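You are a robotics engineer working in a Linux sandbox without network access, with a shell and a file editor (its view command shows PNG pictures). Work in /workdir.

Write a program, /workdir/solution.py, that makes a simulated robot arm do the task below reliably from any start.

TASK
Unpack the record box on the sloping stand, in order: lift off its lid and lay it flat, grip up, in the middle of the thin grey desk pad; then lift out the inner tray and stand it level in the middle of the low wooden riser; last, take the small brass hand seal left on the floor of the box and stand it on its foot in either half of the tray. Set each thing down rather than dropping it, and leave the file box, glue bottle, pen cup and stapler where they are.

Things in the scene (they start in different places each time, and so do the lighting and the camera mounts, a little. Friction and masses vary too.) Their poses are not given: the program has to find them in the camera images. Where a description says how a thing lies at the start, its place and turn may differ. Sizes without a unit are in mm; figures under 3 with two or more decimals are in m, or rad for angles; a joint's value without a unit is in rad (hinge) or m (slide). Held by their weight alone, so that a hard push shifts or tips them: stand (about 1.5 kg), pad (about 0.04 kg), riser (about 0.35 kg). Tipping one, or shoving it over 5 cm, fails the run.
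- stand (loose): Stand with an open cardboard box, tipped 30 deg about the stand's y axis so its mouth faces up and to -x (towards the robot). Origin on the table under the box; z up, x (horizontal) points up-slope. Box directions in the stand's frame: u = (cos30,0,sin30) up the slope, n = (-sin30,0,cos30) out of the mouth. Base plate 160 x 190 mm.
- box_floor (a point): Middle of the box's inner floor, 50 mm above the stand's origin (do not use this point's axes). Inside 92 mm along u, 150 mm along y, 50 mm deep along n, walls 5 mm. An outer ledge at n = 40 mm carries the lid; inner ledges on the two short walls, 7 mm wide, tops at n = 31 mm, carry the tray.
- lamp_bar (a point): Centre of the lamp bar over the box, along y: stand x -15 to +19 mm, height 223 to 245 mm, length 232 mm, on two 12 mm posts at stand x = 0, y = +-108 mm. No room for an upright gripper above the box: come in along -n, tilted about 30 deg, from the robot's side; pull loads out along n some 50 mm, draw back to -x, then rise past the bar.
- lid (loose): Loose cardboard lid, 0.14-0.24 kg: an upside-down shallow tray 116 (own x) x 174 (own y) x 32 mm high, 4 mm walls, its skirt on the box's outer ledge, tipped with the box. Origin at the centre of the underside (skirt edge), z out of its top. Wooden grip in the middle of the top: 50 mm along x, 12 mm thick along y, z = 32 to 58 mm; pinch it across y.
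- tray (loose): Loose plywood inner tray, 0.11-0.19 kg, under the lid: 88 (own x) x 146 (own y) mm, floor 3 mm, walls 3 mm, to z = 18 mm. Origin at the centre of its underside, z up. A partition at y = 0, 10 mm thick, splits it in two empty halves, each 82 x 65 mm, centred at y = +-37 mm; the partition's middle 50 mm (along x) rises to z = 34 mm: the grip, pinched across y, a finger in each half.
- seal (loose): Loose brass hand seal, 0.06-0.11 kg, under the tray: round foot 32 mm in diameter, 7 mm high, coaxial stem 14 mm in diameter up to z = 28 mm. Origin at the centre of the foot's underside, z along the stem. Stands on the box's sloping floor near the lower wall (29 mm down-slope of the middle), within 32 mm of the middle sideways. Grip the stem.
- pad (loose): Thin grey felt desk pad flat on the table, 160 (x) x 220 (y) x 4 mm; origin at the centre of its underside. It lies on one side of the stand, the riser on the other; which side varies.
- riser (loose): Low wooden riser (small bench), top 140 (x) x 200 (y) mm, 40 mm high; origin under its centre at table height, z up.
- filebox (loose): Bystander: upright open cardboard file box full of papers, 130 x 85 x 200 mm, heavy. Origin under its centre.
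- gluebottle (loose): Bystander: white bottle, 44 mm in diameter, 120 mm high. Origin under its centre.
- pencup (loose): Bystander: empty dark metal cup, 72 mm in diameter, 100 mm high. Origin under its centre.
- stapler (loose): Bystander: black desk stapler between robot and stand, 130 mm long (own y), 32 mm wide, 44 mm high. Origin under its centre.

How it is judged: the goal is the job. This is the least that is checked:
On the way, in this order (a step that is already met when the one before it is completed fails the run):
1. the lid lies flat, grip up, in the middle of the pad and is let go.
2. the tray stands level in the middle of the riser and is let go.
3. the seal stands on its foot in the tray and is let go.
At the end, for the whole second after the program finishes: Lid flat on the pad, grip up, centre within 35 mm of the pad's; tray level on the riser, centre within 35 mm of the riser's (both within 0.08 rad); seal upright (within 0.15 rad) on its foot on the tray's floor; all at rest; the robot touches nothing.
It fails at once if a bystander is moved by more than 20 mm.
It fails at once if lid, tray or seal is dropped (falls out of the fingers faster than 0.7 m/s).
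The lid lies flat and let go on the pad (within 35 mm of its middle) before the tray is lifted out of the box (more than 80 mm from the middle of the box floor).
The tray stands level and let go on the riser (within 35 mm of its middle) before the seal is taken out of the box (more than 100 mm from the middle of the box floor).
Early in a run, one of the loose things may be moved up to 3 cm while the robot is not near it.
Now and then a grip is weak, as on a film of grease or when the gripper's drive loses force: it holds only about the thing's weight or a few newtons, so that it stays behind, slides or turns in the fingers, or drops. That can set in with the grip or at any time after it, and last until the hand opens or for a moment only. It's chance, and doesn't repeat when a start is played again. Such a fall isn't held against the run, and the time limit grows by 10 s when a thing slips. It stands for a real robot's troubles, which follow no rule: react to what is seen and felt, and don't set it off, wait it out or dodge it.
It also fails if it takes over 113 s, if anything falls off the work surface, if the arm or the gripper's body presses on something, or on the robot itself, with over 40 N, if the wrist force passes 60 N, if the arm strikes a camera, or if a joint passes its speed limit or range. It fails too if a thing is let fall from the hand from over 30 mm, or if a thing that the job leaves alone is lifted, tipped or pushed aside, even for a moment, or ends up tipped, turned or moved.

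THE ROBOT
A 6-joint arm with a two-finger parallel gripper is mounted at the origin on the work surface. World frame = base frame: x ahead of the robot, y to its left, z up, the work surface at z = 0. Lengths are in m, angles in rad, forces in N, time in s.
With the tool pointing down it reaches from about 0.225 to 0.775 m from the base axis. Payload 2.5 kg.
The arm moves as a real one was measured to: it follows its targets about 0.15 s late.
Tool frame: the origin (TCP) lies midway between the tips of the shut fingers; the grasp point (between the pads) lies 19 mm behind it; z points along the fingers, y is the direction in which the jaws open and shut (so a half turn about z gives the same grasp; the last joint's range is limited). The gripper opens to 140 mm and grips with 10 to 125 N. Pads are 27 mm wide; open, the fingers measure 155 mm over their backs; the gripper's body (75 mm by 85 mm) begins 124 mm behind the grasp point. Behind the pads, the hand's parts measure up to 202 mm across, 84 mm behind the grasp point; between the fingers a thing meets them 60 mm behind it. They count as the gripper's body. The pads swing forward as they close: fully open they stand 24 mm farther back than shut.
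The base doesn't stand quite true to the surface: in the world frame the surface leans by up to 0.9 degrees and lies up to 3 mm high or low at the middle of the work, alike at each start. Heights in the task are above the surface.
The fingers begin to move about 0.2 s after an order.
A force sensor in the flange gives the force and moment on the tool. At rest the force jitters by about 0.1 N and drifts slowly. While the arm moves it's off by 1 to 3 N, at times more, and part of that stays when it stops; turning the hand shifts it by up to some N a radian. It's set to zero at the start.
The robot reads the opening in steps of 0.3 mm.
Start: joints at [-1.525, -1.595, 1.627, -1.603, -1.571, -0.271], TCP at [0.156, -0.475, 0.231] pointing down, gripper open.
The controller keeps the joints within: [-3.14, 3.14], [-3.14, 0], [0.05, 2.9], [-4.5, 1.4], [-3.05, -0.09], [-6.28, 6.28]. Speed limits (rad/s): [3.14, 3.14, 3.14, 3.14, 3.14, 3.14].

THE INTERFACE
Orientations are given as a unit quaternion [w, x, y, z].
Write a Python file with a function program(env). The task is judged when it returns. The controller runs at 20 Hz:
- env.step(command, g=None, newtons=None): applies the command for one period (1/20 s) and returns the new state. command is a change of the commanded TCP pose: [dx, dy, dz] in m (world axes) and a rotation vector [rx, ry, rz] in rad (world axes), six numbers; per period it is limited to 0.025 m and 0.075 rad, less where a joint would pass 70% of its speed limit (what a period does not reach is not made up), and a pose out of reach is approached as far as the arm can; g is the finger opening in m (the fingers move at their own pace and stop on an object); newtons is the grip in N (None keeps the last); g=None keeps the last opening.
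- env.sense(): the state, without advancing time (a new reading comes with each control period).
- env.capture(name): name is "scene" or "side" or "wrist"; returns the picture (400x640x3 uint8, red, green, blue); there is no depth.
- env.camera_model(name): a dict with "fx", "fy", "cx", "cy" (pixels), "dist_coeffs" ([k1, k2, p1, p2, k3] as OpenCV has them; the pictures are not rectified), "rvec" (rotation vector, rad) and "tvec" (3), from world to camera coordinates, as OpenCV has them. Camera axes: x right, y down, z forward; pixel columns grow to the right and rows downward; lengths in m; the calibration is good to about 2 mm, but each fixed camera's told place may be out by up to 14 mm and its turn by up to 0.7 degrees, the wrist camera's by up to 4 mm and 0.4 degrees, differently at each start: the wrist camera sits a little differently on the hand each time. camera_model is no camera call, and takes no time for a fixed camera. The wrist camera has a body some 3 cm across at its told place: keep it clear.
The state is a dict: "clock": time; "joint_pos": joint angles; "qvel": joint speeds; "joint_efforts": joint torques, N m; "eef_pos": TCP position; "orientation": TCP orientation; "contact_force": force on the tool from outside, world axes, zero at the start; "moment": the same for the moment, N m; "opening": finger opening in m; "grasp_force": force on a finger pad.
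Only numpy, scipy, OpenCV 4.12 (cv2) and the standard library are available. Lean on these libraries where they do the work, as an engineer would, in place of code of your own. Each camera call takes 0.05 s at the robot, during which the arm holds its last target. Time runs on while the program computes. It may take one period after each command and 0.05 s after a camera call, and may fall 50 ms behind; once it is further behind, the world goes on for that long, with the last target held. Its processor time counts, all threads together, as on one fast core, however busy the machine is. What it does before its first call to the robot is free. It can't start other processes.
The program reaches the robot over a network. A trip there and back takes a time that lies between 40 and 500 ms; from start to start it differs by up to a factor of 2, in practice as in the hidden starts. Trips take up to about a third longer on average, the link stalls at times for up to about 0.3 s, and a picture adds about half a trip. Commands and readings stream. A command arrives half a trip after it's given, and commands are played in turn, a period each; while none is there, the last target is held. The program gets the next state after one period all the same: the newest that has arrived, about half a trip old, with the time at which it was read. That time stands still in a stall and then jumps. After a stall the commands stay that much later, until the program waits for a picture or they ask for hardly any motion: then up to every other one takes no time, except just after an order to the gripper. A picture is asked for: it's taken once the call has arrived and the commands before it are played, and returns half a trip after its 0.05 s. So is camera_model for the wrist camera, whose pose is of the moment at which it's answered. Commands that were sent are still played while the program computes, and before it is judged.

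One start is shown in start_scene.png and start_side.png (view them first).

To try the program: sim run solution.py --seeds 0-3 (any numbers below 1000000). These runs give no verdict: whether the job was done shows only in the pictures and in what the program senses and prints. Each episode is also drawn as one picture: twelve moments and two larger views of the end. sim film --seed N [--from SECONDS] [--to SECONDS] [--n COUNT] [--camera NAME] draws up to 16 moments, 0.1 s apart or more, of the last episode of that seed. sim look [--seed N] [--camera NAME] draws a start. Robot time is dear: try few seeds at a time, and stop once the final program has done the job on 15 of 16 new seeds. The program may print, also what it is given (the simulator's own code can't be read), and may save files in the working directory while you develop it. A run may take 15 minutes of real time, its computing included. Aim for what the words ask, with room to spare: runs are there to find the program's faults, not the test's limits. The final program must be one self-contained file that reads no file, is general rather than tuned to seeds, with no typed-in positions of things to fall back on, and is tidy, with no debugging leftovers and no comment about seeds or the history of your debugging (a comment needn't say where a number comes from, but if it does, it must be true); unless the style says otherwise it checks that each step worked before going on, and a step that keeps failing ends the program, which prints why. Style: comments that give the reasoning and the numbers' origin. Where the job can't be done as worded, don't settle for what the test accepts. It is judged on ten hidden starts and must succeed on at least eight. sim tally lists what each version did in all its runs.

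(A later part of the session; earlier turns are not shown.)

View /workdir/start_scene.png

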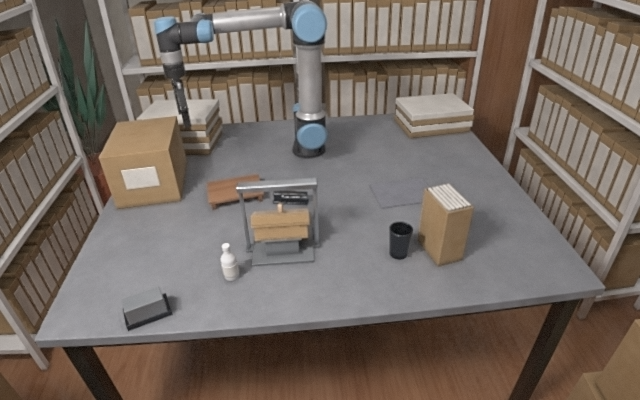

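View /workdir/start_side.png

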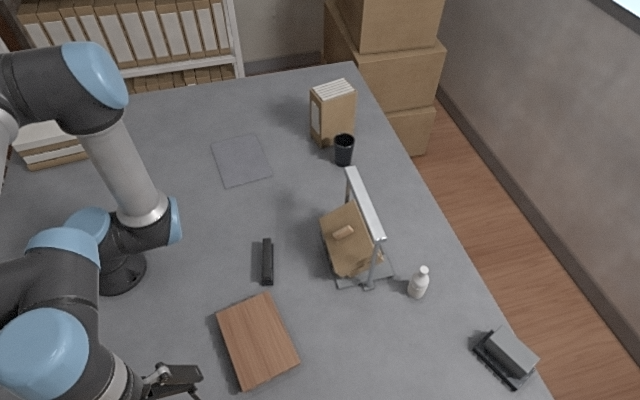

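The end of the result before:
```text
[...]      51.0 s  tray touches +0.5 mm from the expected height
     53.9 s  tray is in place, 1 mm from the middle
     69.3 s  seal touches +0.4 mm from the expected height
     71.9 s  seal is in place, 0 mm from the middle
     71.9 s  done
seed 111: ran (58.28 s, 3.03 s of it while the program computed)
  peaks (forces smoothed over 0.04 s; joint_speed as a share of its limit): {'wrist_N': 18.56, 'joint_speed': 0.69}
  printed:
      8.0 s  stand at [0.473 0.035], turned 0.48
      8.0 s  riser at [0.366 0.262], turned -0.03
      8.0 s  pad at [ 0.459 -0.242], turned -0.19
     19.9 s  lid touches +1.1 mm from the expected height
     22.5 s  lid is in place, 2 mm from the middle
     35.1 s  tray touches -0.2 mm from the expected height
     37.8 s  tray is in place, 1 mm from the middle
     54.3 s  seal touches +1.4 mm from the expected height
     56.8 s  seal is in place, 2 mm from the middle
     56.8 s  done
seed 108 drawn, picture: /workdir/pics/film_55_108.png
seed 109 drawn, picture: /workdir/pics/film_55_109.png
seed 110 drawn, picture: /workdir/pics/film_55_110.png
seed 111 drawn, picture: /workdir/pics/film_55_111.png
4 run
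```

View /workdir/pics/film_55_108.png

View /workdir/pics/film_55_109.png

View /workdir/pics/film_55_110.png

View /workdir/pics/film_55_111.png

```bash
cd /workdir && sim film --seed 110 --from 32.5 --to 38 --n 12 --camera wrist
```

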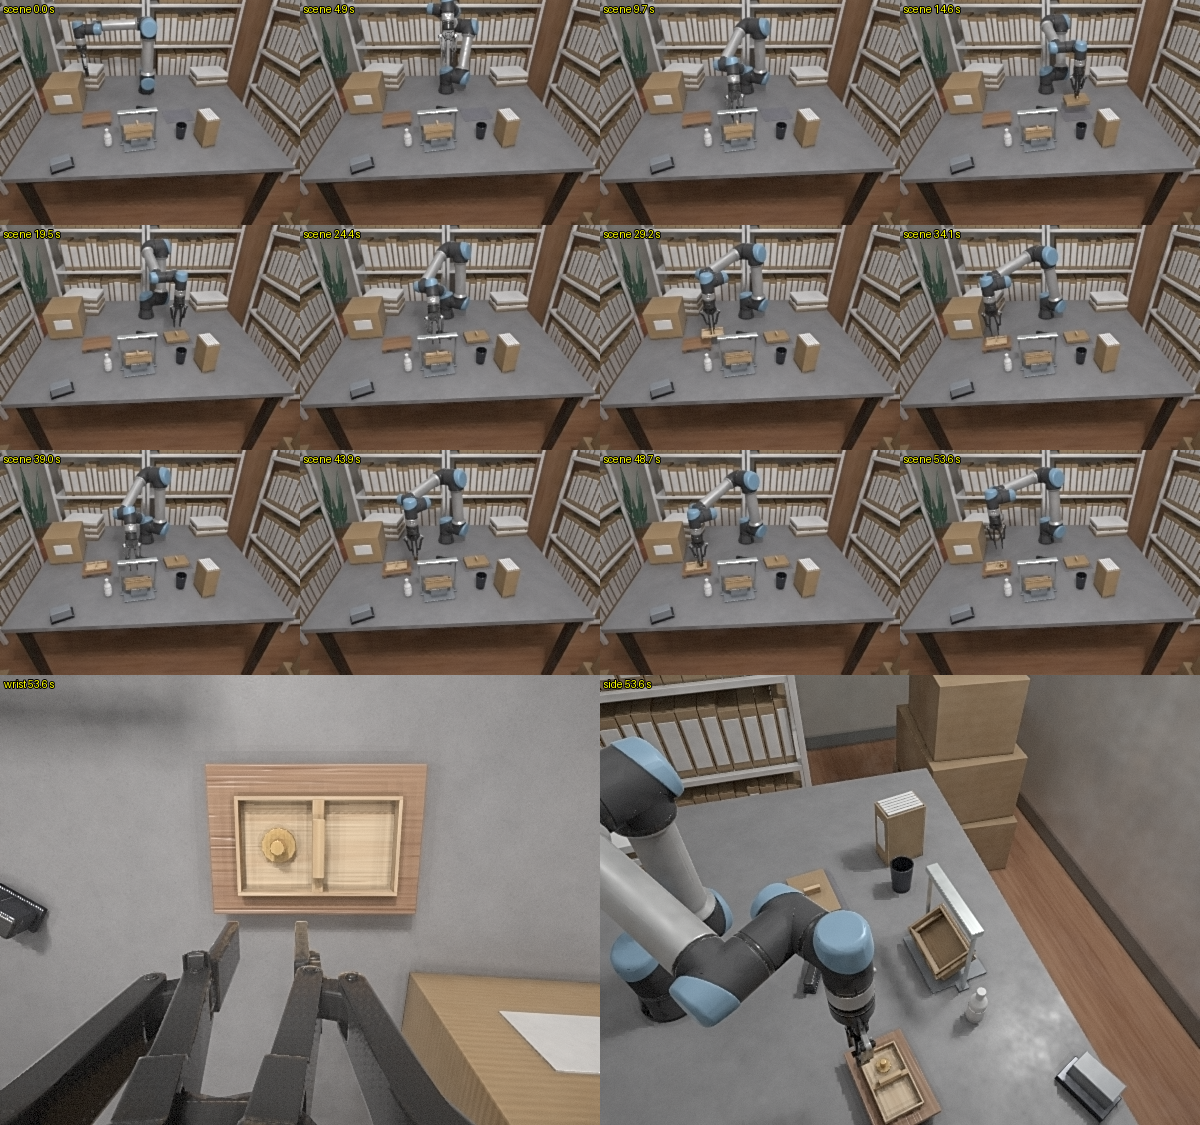

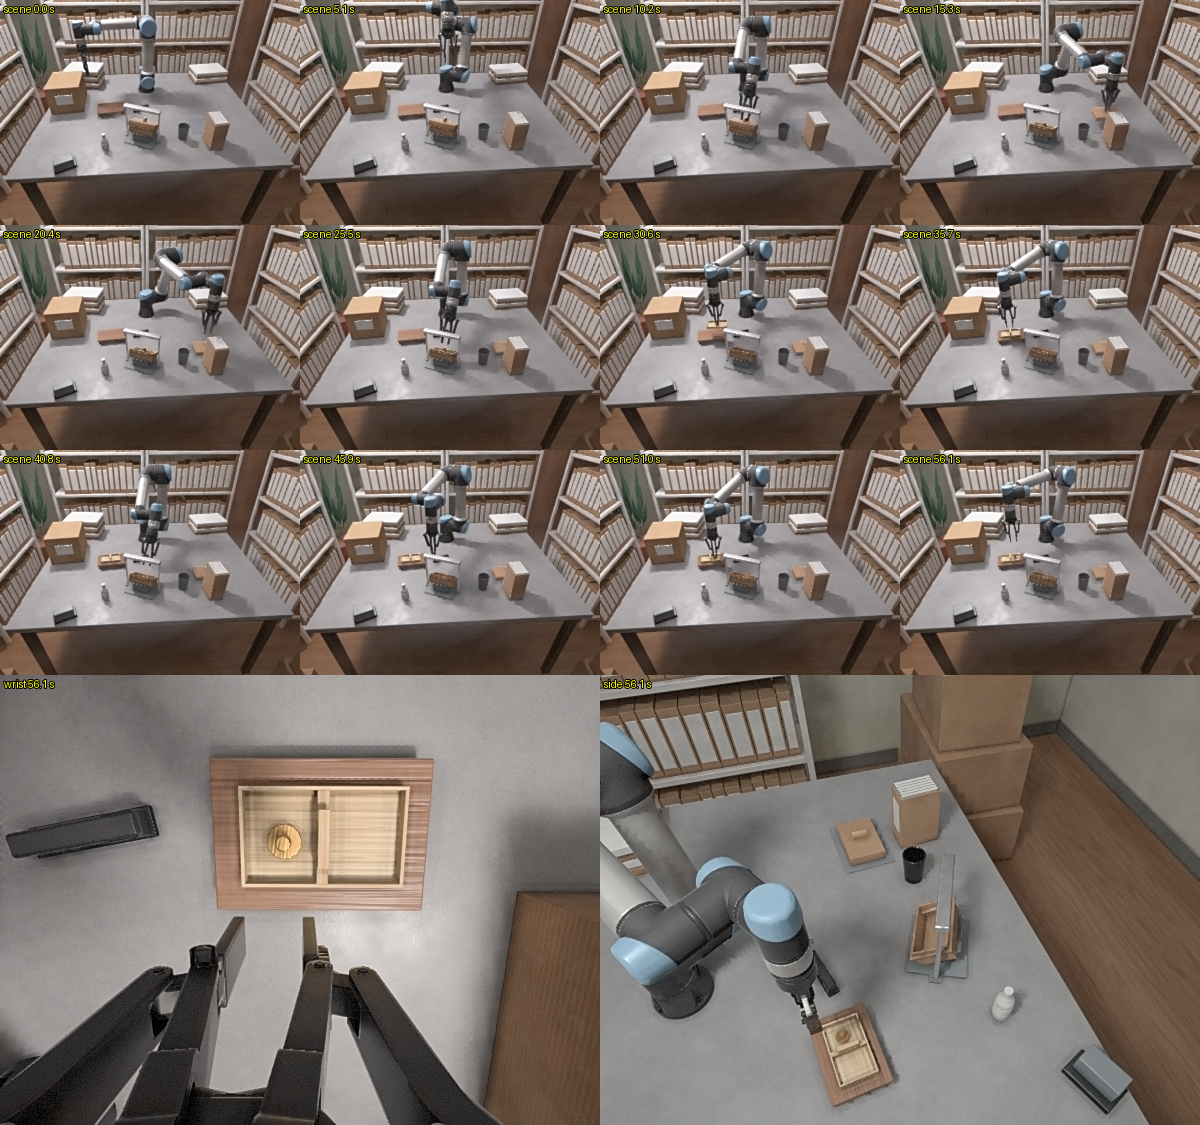

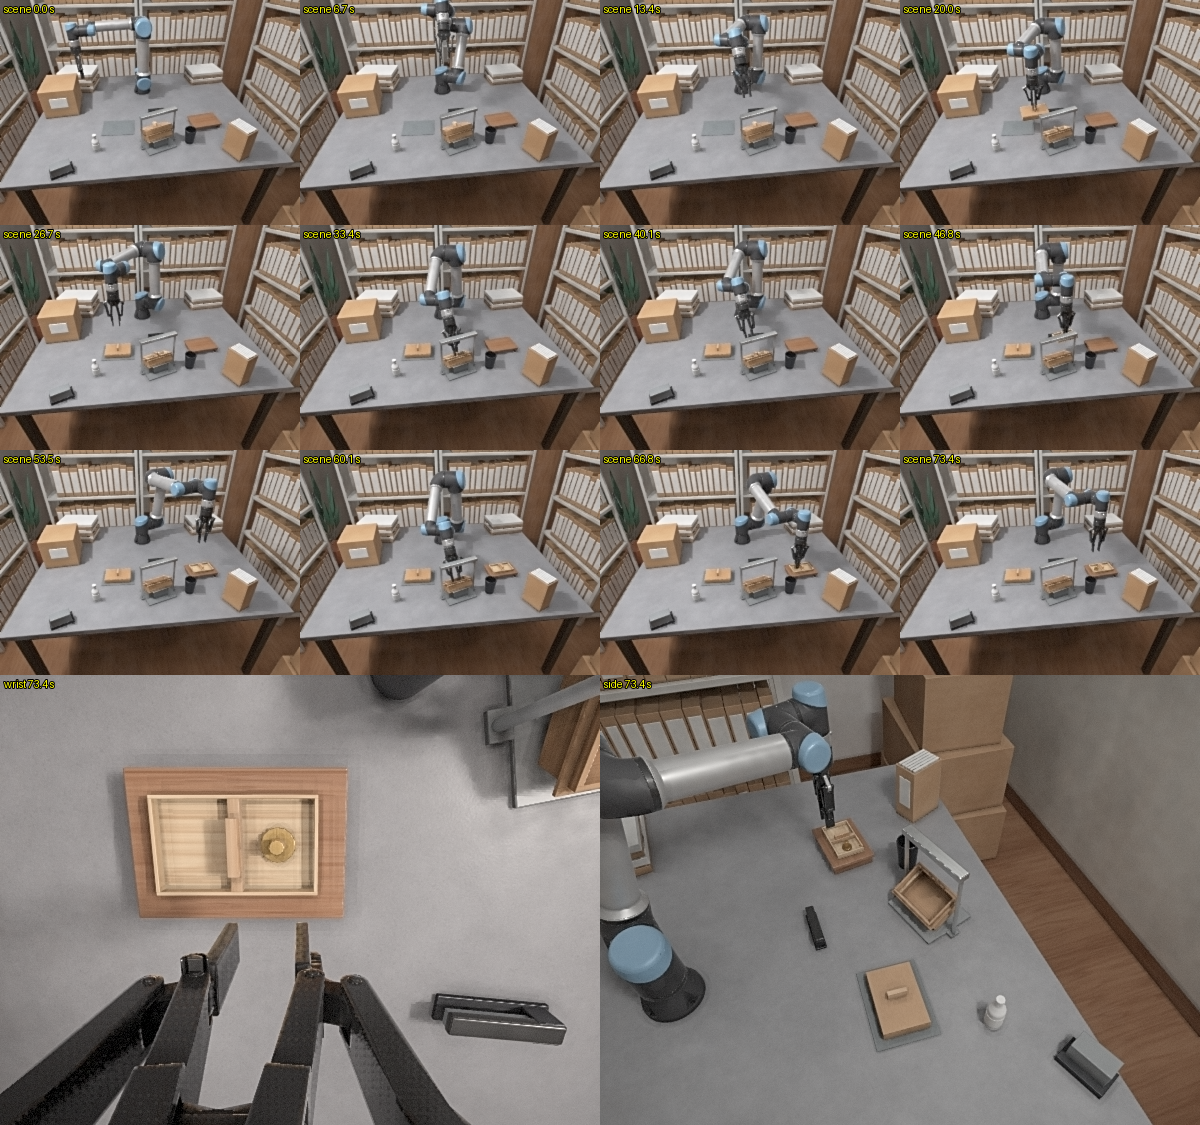

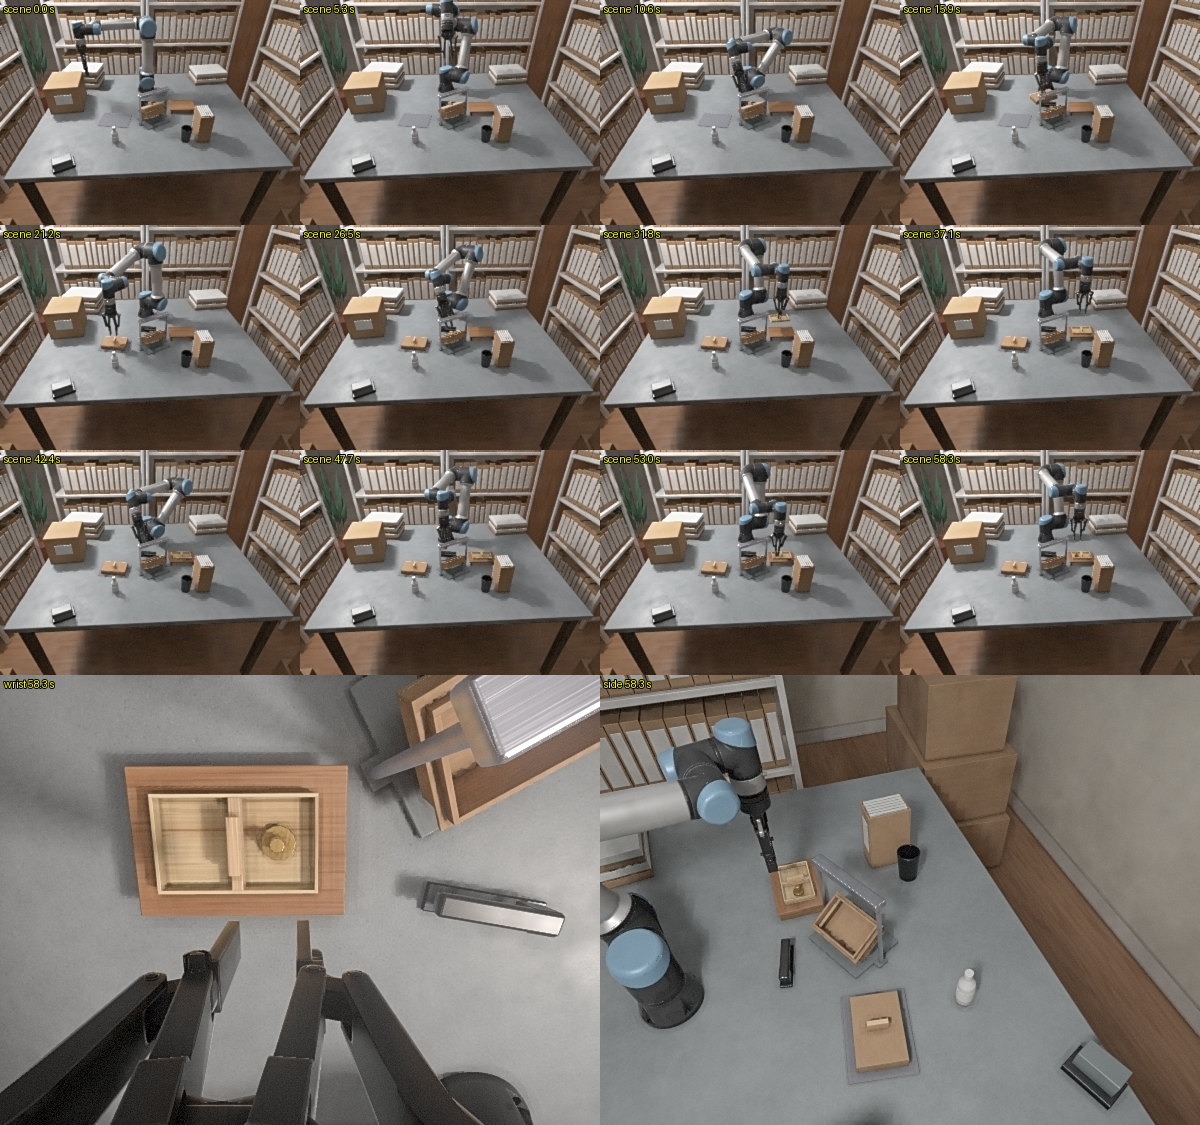

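```text
picture: /workdir/pics/part_4_110.png
```

View /workdir/pics/part_4_110.png

```bash
cd /workdir && sim film --seed 111 --from 47 --to 56 --n 12 --camera side
```

```bash
cd /workdir && sim run solution.py --seeds 112-115
```

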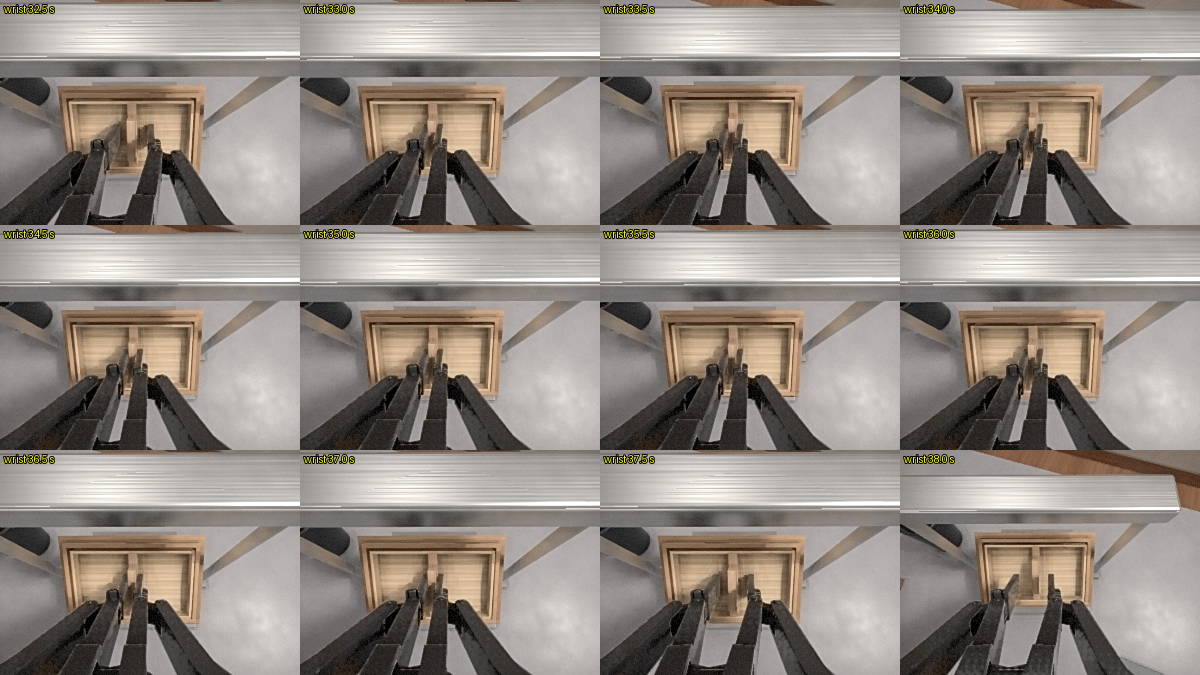

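```text
picture: /workdir/pics/part_5_111.png
```

```text
seed 112: ran (58.41 s, 1.9 s of it while the program computed)
  peaks (forces smoothed over 0.04 s; joint_speed as a share of its limit): {'wrist_N': 17.75, 'joint_speed': 0.49}
  printed:
      3.6 s  stand at [0.513 0.048], turned -0.27
      3.6 s  riser at [ 0.432 -0.349], turned 0.09
      3.6 s  pad at [0.405 0.329], turned 0.09
     17.1 s  lid touches -0.1 mm from the expected height
     19.9 s  lid is in place, 3 mm from the middle
     33.7 s  tray touches +0.5 mm from the expected height
     36.7 s  tray is in place, 2 mm from the middle
     54.0 s  seal touches -0.2 mm from the expected height
     56.8 s  seal is in place, 2 mm from the middle
     56.8 s  done
seed 113: ran (54.87 s, 2.13 s of it while the program computed)
  peaks (forces smoothed over 0.04 s; joint_speed as a share of its limit): {'wrist_N': 12.81, 'joint_speed': 0.43}
  printed:
      3.4 s  stand at [ 0.532 -0.147], turned 0.15
      3.4 s  riser at [ 0.503 -0.397], turned 0.10
      3.4 s  pad at [0.502 0.24 ], turned 0.15
     17.1 s  lid touches +0.5 mm from the expected height
     19.8 s  lid is in place, 1 mm from the middle
     32.7 s  tray touches +1.1 mm from the expected height
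     35.5 s  tray is in place, 1 mm from the middle
     50.4 s  seal touches +0.6 mm from the expected height
     53.0 s  seal is in place, 3 mm from the middle
     53.0 s  done
seed 114: ran (53.13 s, 1.77 s of it while the program computed)
  peaks (forces smoothed over 0.04 s; joint_speed as a share of its limit): {'wrist_N': 14.67, 'joint_speed': 0.44}
  printed:
      3.3 s  stand at [0.562 0.015], turned 0.16
      3.3 s  riser at [ 0.522 -0.402], turned -0.16
      3.3 s  pad at [0.387 0.31 ], turned -0.06
     15.8 s  lid touches +0.1 mm from the expected height
     18.4 s  lid is in place, 4 mm from the middle
     31.0 s  tray touches +1.1 mm from the expected height
     33.7 s  tray is in place, 4 mm from the middle
     49.2 s  seal touches -2.1 mm from the expected height
     51.6 s  seal is in place, 4 mm from the middle
     51.6 s  done
seed 115: ran (61.29 s, 2.6 s of it while the program computed)
  peaks (forces smoothed over 0.04 s; joint_speed as a share of its limit): {'wrist_N': 13.23, 'joint_speed': 0.42}
  printed:
      6.2 s  stand at [0.669 0.072], turned 0.41
      6.2 s  riser at [0.559 0.404], turned -0.10
      6.2 s  pad at [ 0.551 -0.212], turned 0.05
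     19.4 s  lid touches +1.5 mm from the expected height
     22.3 s  lid is in place, 3 mm from the middle
     36.2 s  tray touches +0.5 mm from the expected height
     39.3 s  tray is in place, 2 mm from the middle
     56.8 s  seal touches -0.7 mm from the expected height
     59.6 s  seal is in place, 1 mm from the middle
     59.6 s  done
seed 112 drawn, picture: /workdir/pics/film_59_112.png
seed 113 drawn, picture: /workdir/pics/film_59_113.png
seed 114 drawn, picture: /workdir/pics/film_59_114.png
seed 115 drawn, picture: /workdir/pics/film_59_115.png
4 run
```

View /workdir/pics/part_5_111.png

View /workdir/pics/film_59_112.png

View /workdir/pics/film_59_113.png

View /workdir/pics/film_59_114.png

View /workdir/pics/film_59_115.png

```bash
cd /workdir && sim tally; grep -n "open(\|import \|seed\|pickle" solution.py; awk 'length>120' solution.py | wc -l
```

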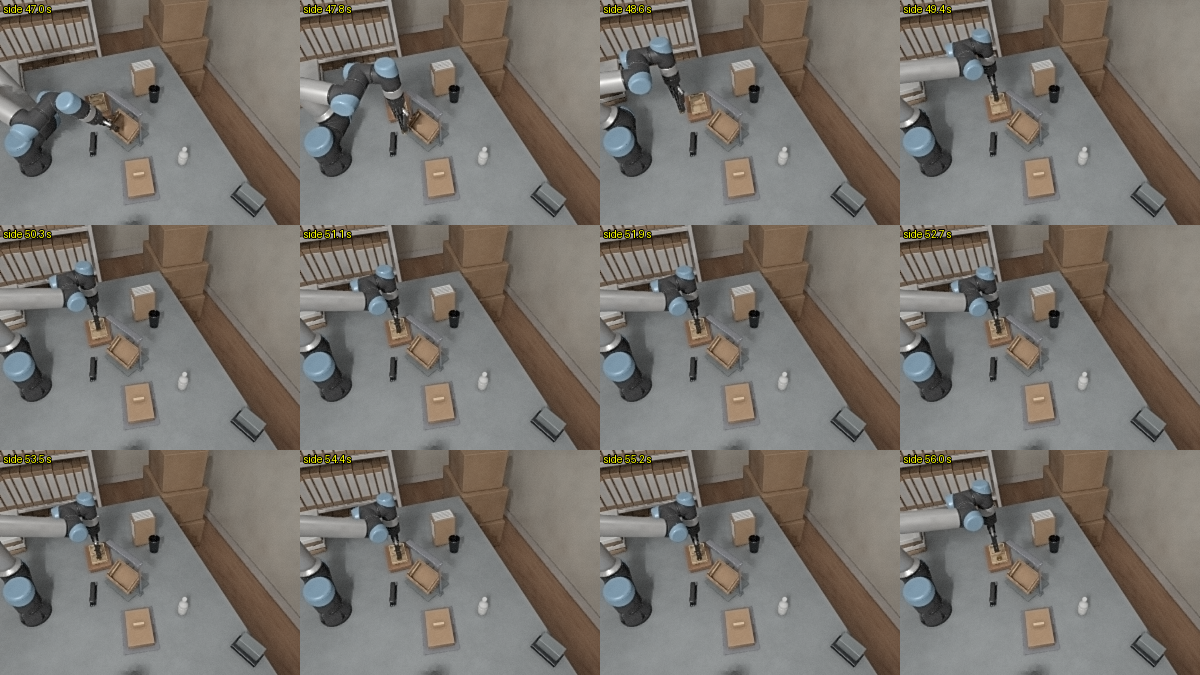

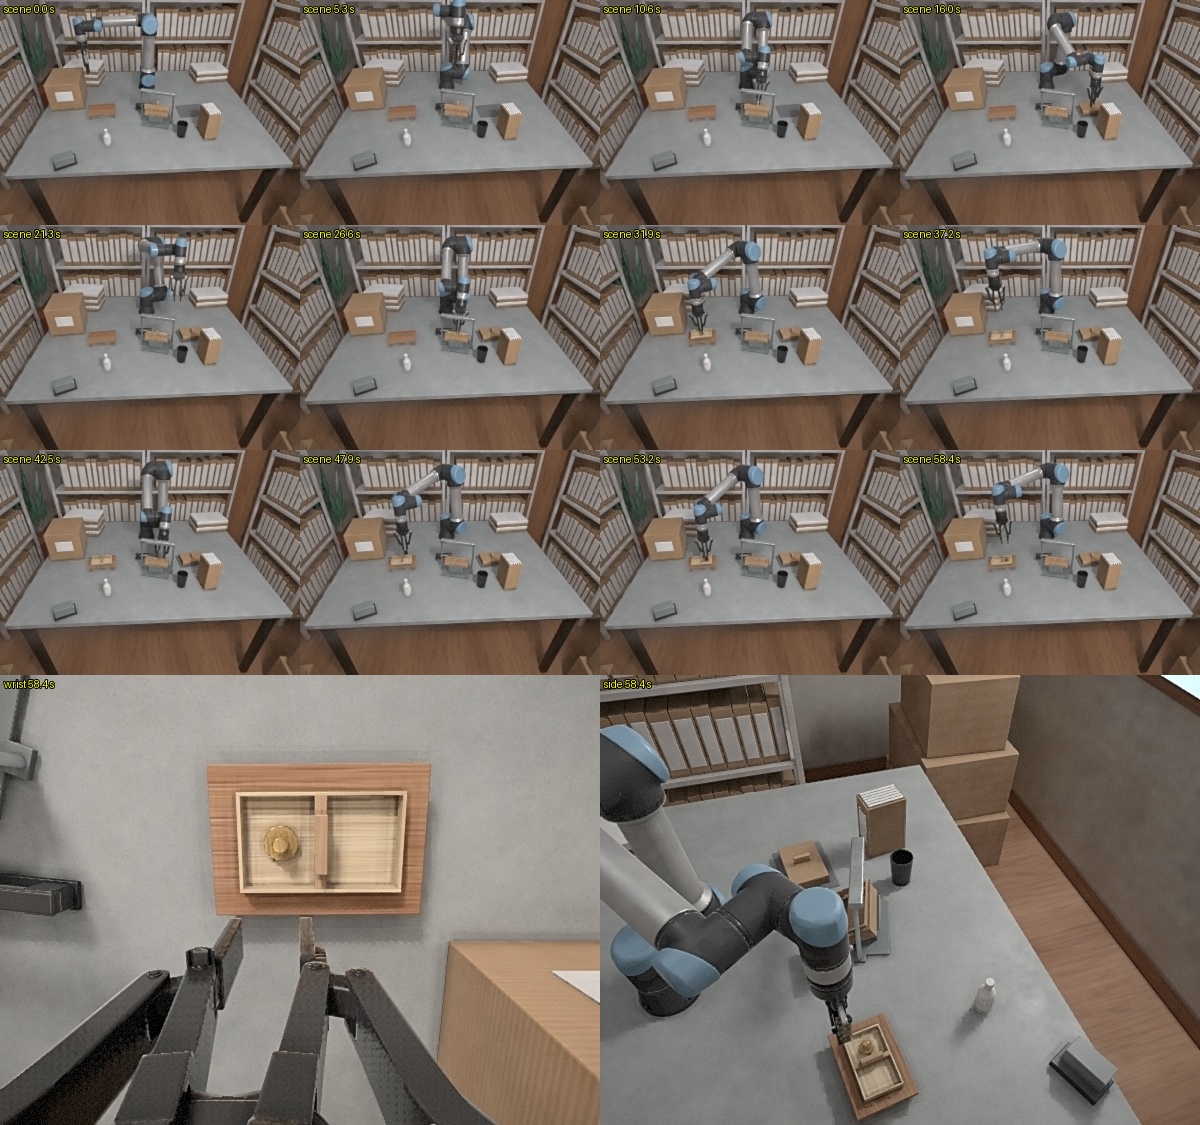

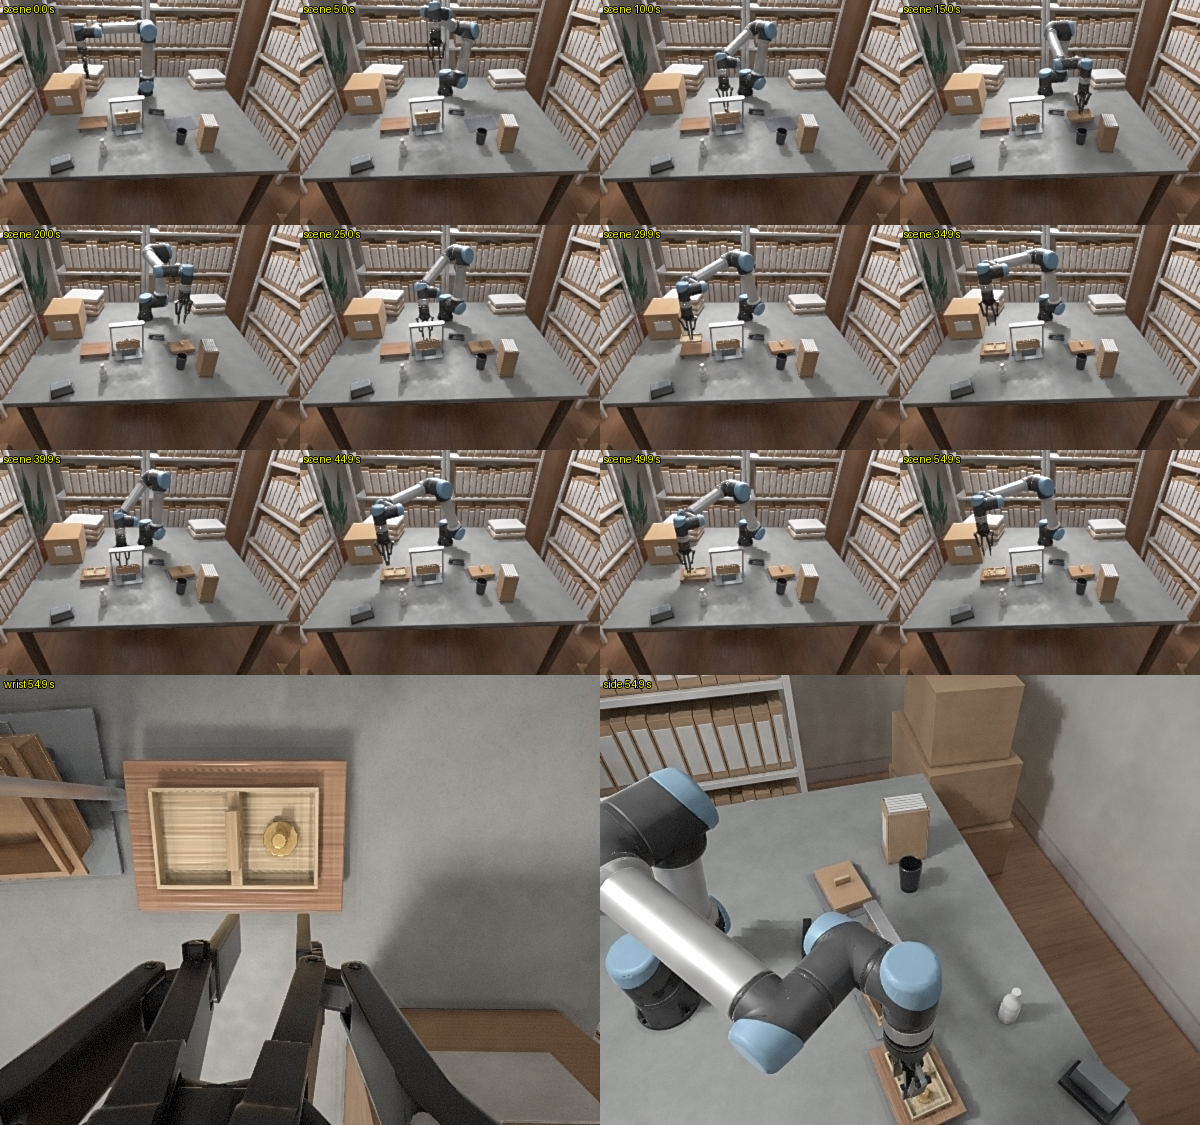

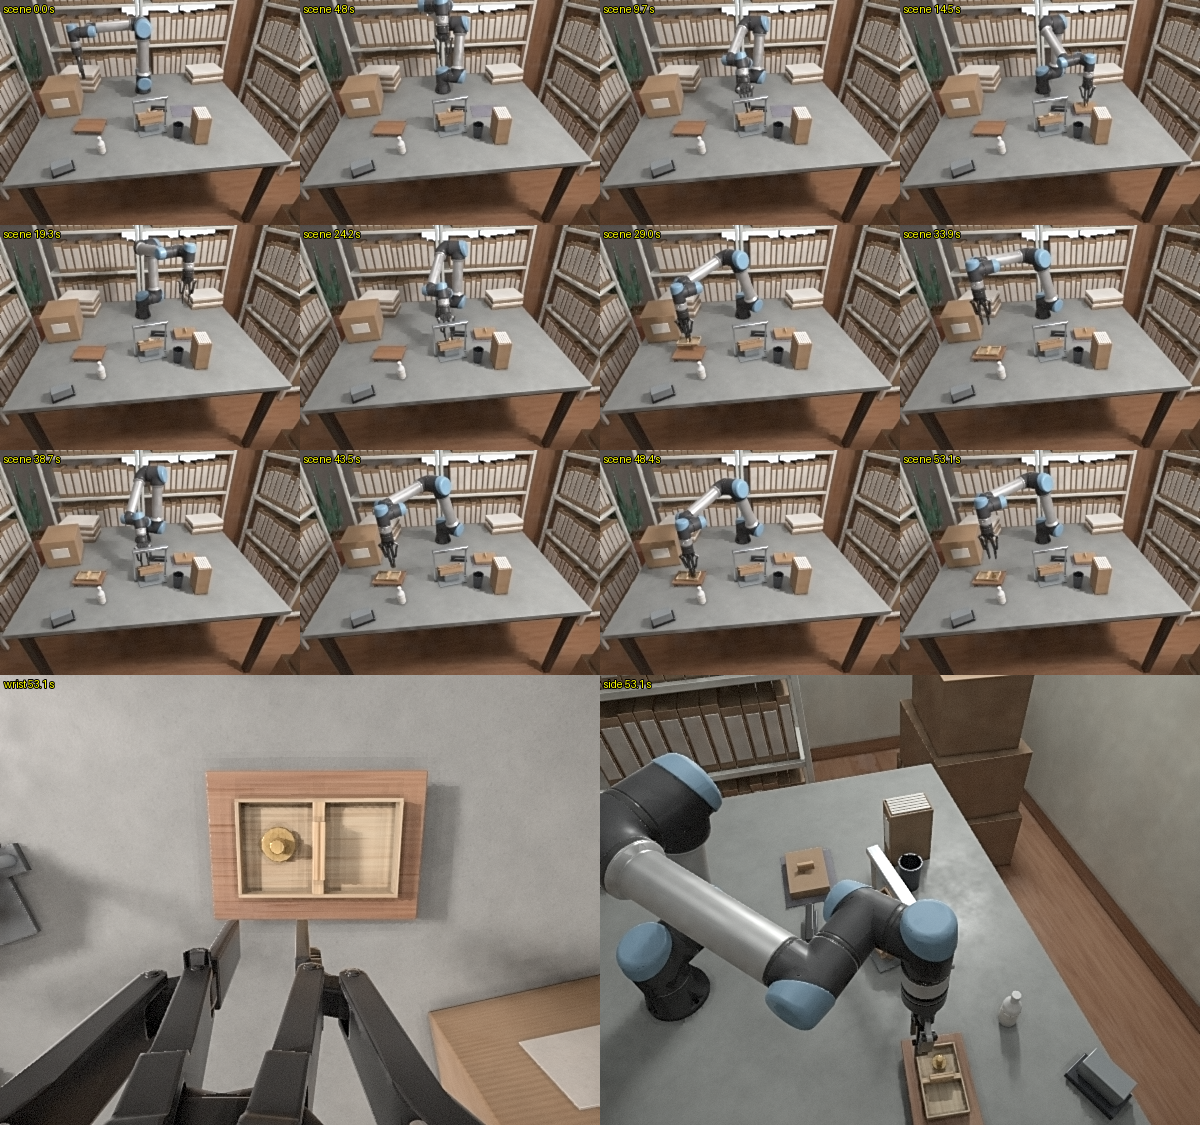

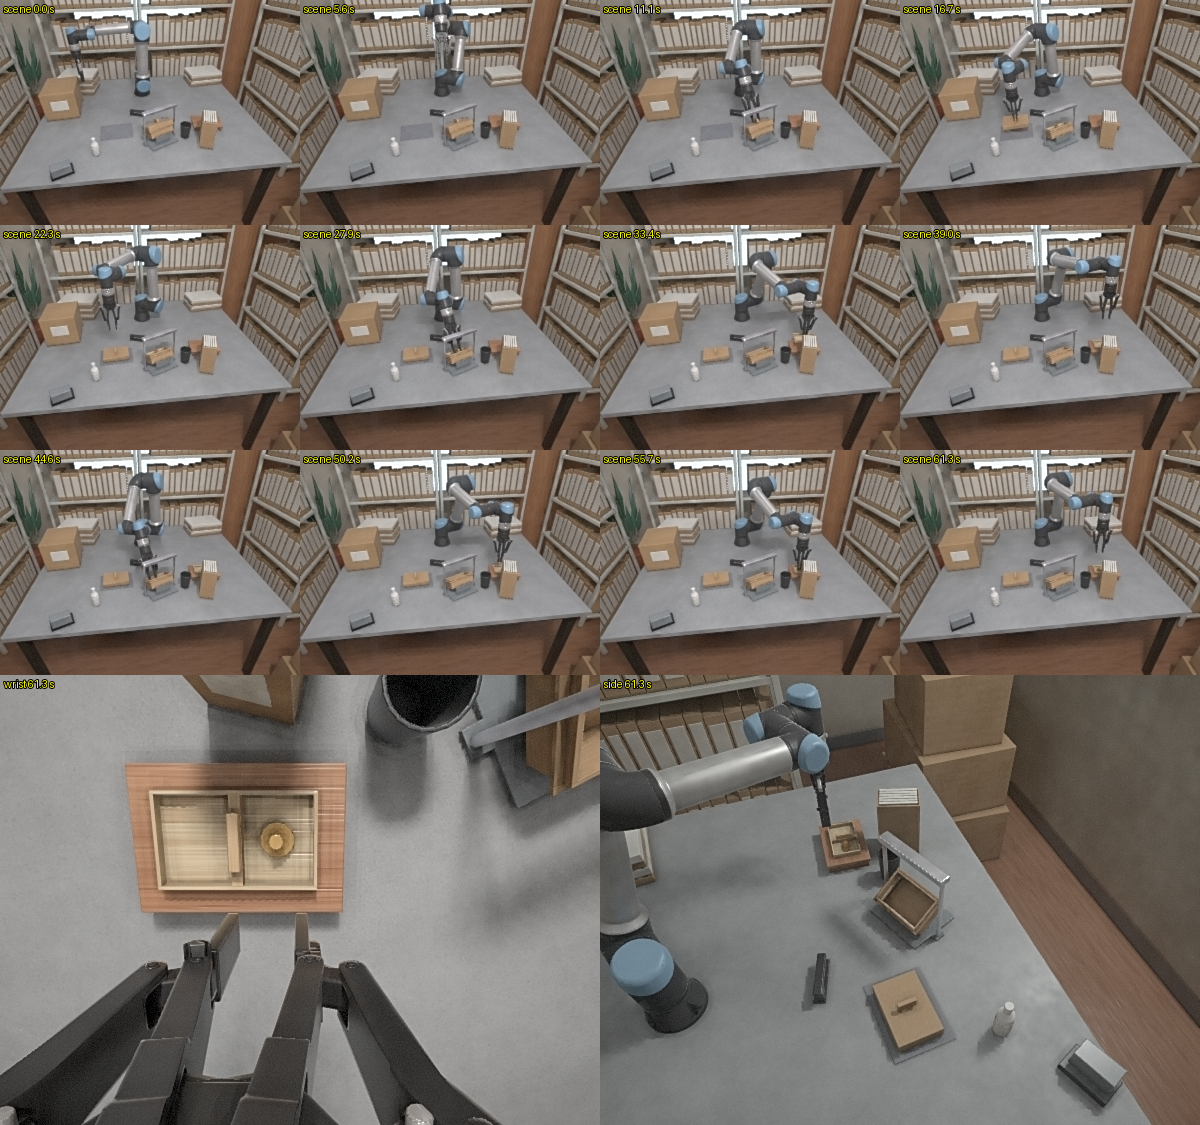

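```text
versions 1-11: 31 runs
version 12, dev/run.py: 1 runs, on seeds 8; peak wrist force 4 N, highest fall 38 mm, largest shift of a thing to be left alone 0 mm
version 13, dev/run.py: 1 runs, on seeds 12; peak wrist force 7 N, highest fall 38 mm, largest shift of a thing to be left alone 11 mm
version 14, dev/run.py: 1 runs, on seeds 8; peak wrist force 13 N, highest fall 62 mm, largest shift of a thing to be left alone 6 mm
version 15, dev/run.py: 1 runs, on seeds 13; peak wrist force 12 N, highest fall 0 mm, largest shift of a thing to be left alone 0 mm
version 16, dev/run.py: 1 runs, on seeds 14; peak wrist force 5 N, highest fall 0 mm, largest shift of a thing to be left alone 0 mm
version 17, dev/run.py: 1 runs, on seeds 8; peak wrist force 12 N, highest fall 73 mm, largest shift of a thing to be left alone 17 mm
version 18, dev/run.py: 1 runs, on seeds 13; peak wrist force 18 N, highest fall 0 mm, largest shift of a thing to be left alone 0 mm
version 19, dev/run.py: 1 runs, on seeds 3; peak wrist force 18 N, highest fall 92 mm, largest shift of a thing to be left alone 0 mm
version 20, dev/run.py: 1 runs, on seeds 14; peak wrist force 11 N, highest fall 97 mm, largest shift of a thing to be left alone 1 mm
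version 21, dev/run.py: 1 runs, on seeds 3; peak wrist force 19 N, highest fall 97 mm, largest shift of a thing to be left alone 0 mm
version 22, dev/run.py: 2 runs, on seeds 15-16; peak wrist force 13 N, highest fall 97 mm, largest shift of a thing to be left alone 1 mm
version 23, solution.py as it stands: 16 runs, on seeds 100-115; peak wrist force 19 N, highest fall 0 mm, largest shift of a thing to be left alone 1 mm
11:from dataclasses import dataclass
12:from functools import cached_property
13:from typing import NamedTuple
15:import cv2
16:import numpy as np
17:from numpy.linalg import inv, norm
18:from scipy.optimize import least_squares
19:from scipy.spatial.transform import Rotation
0
```

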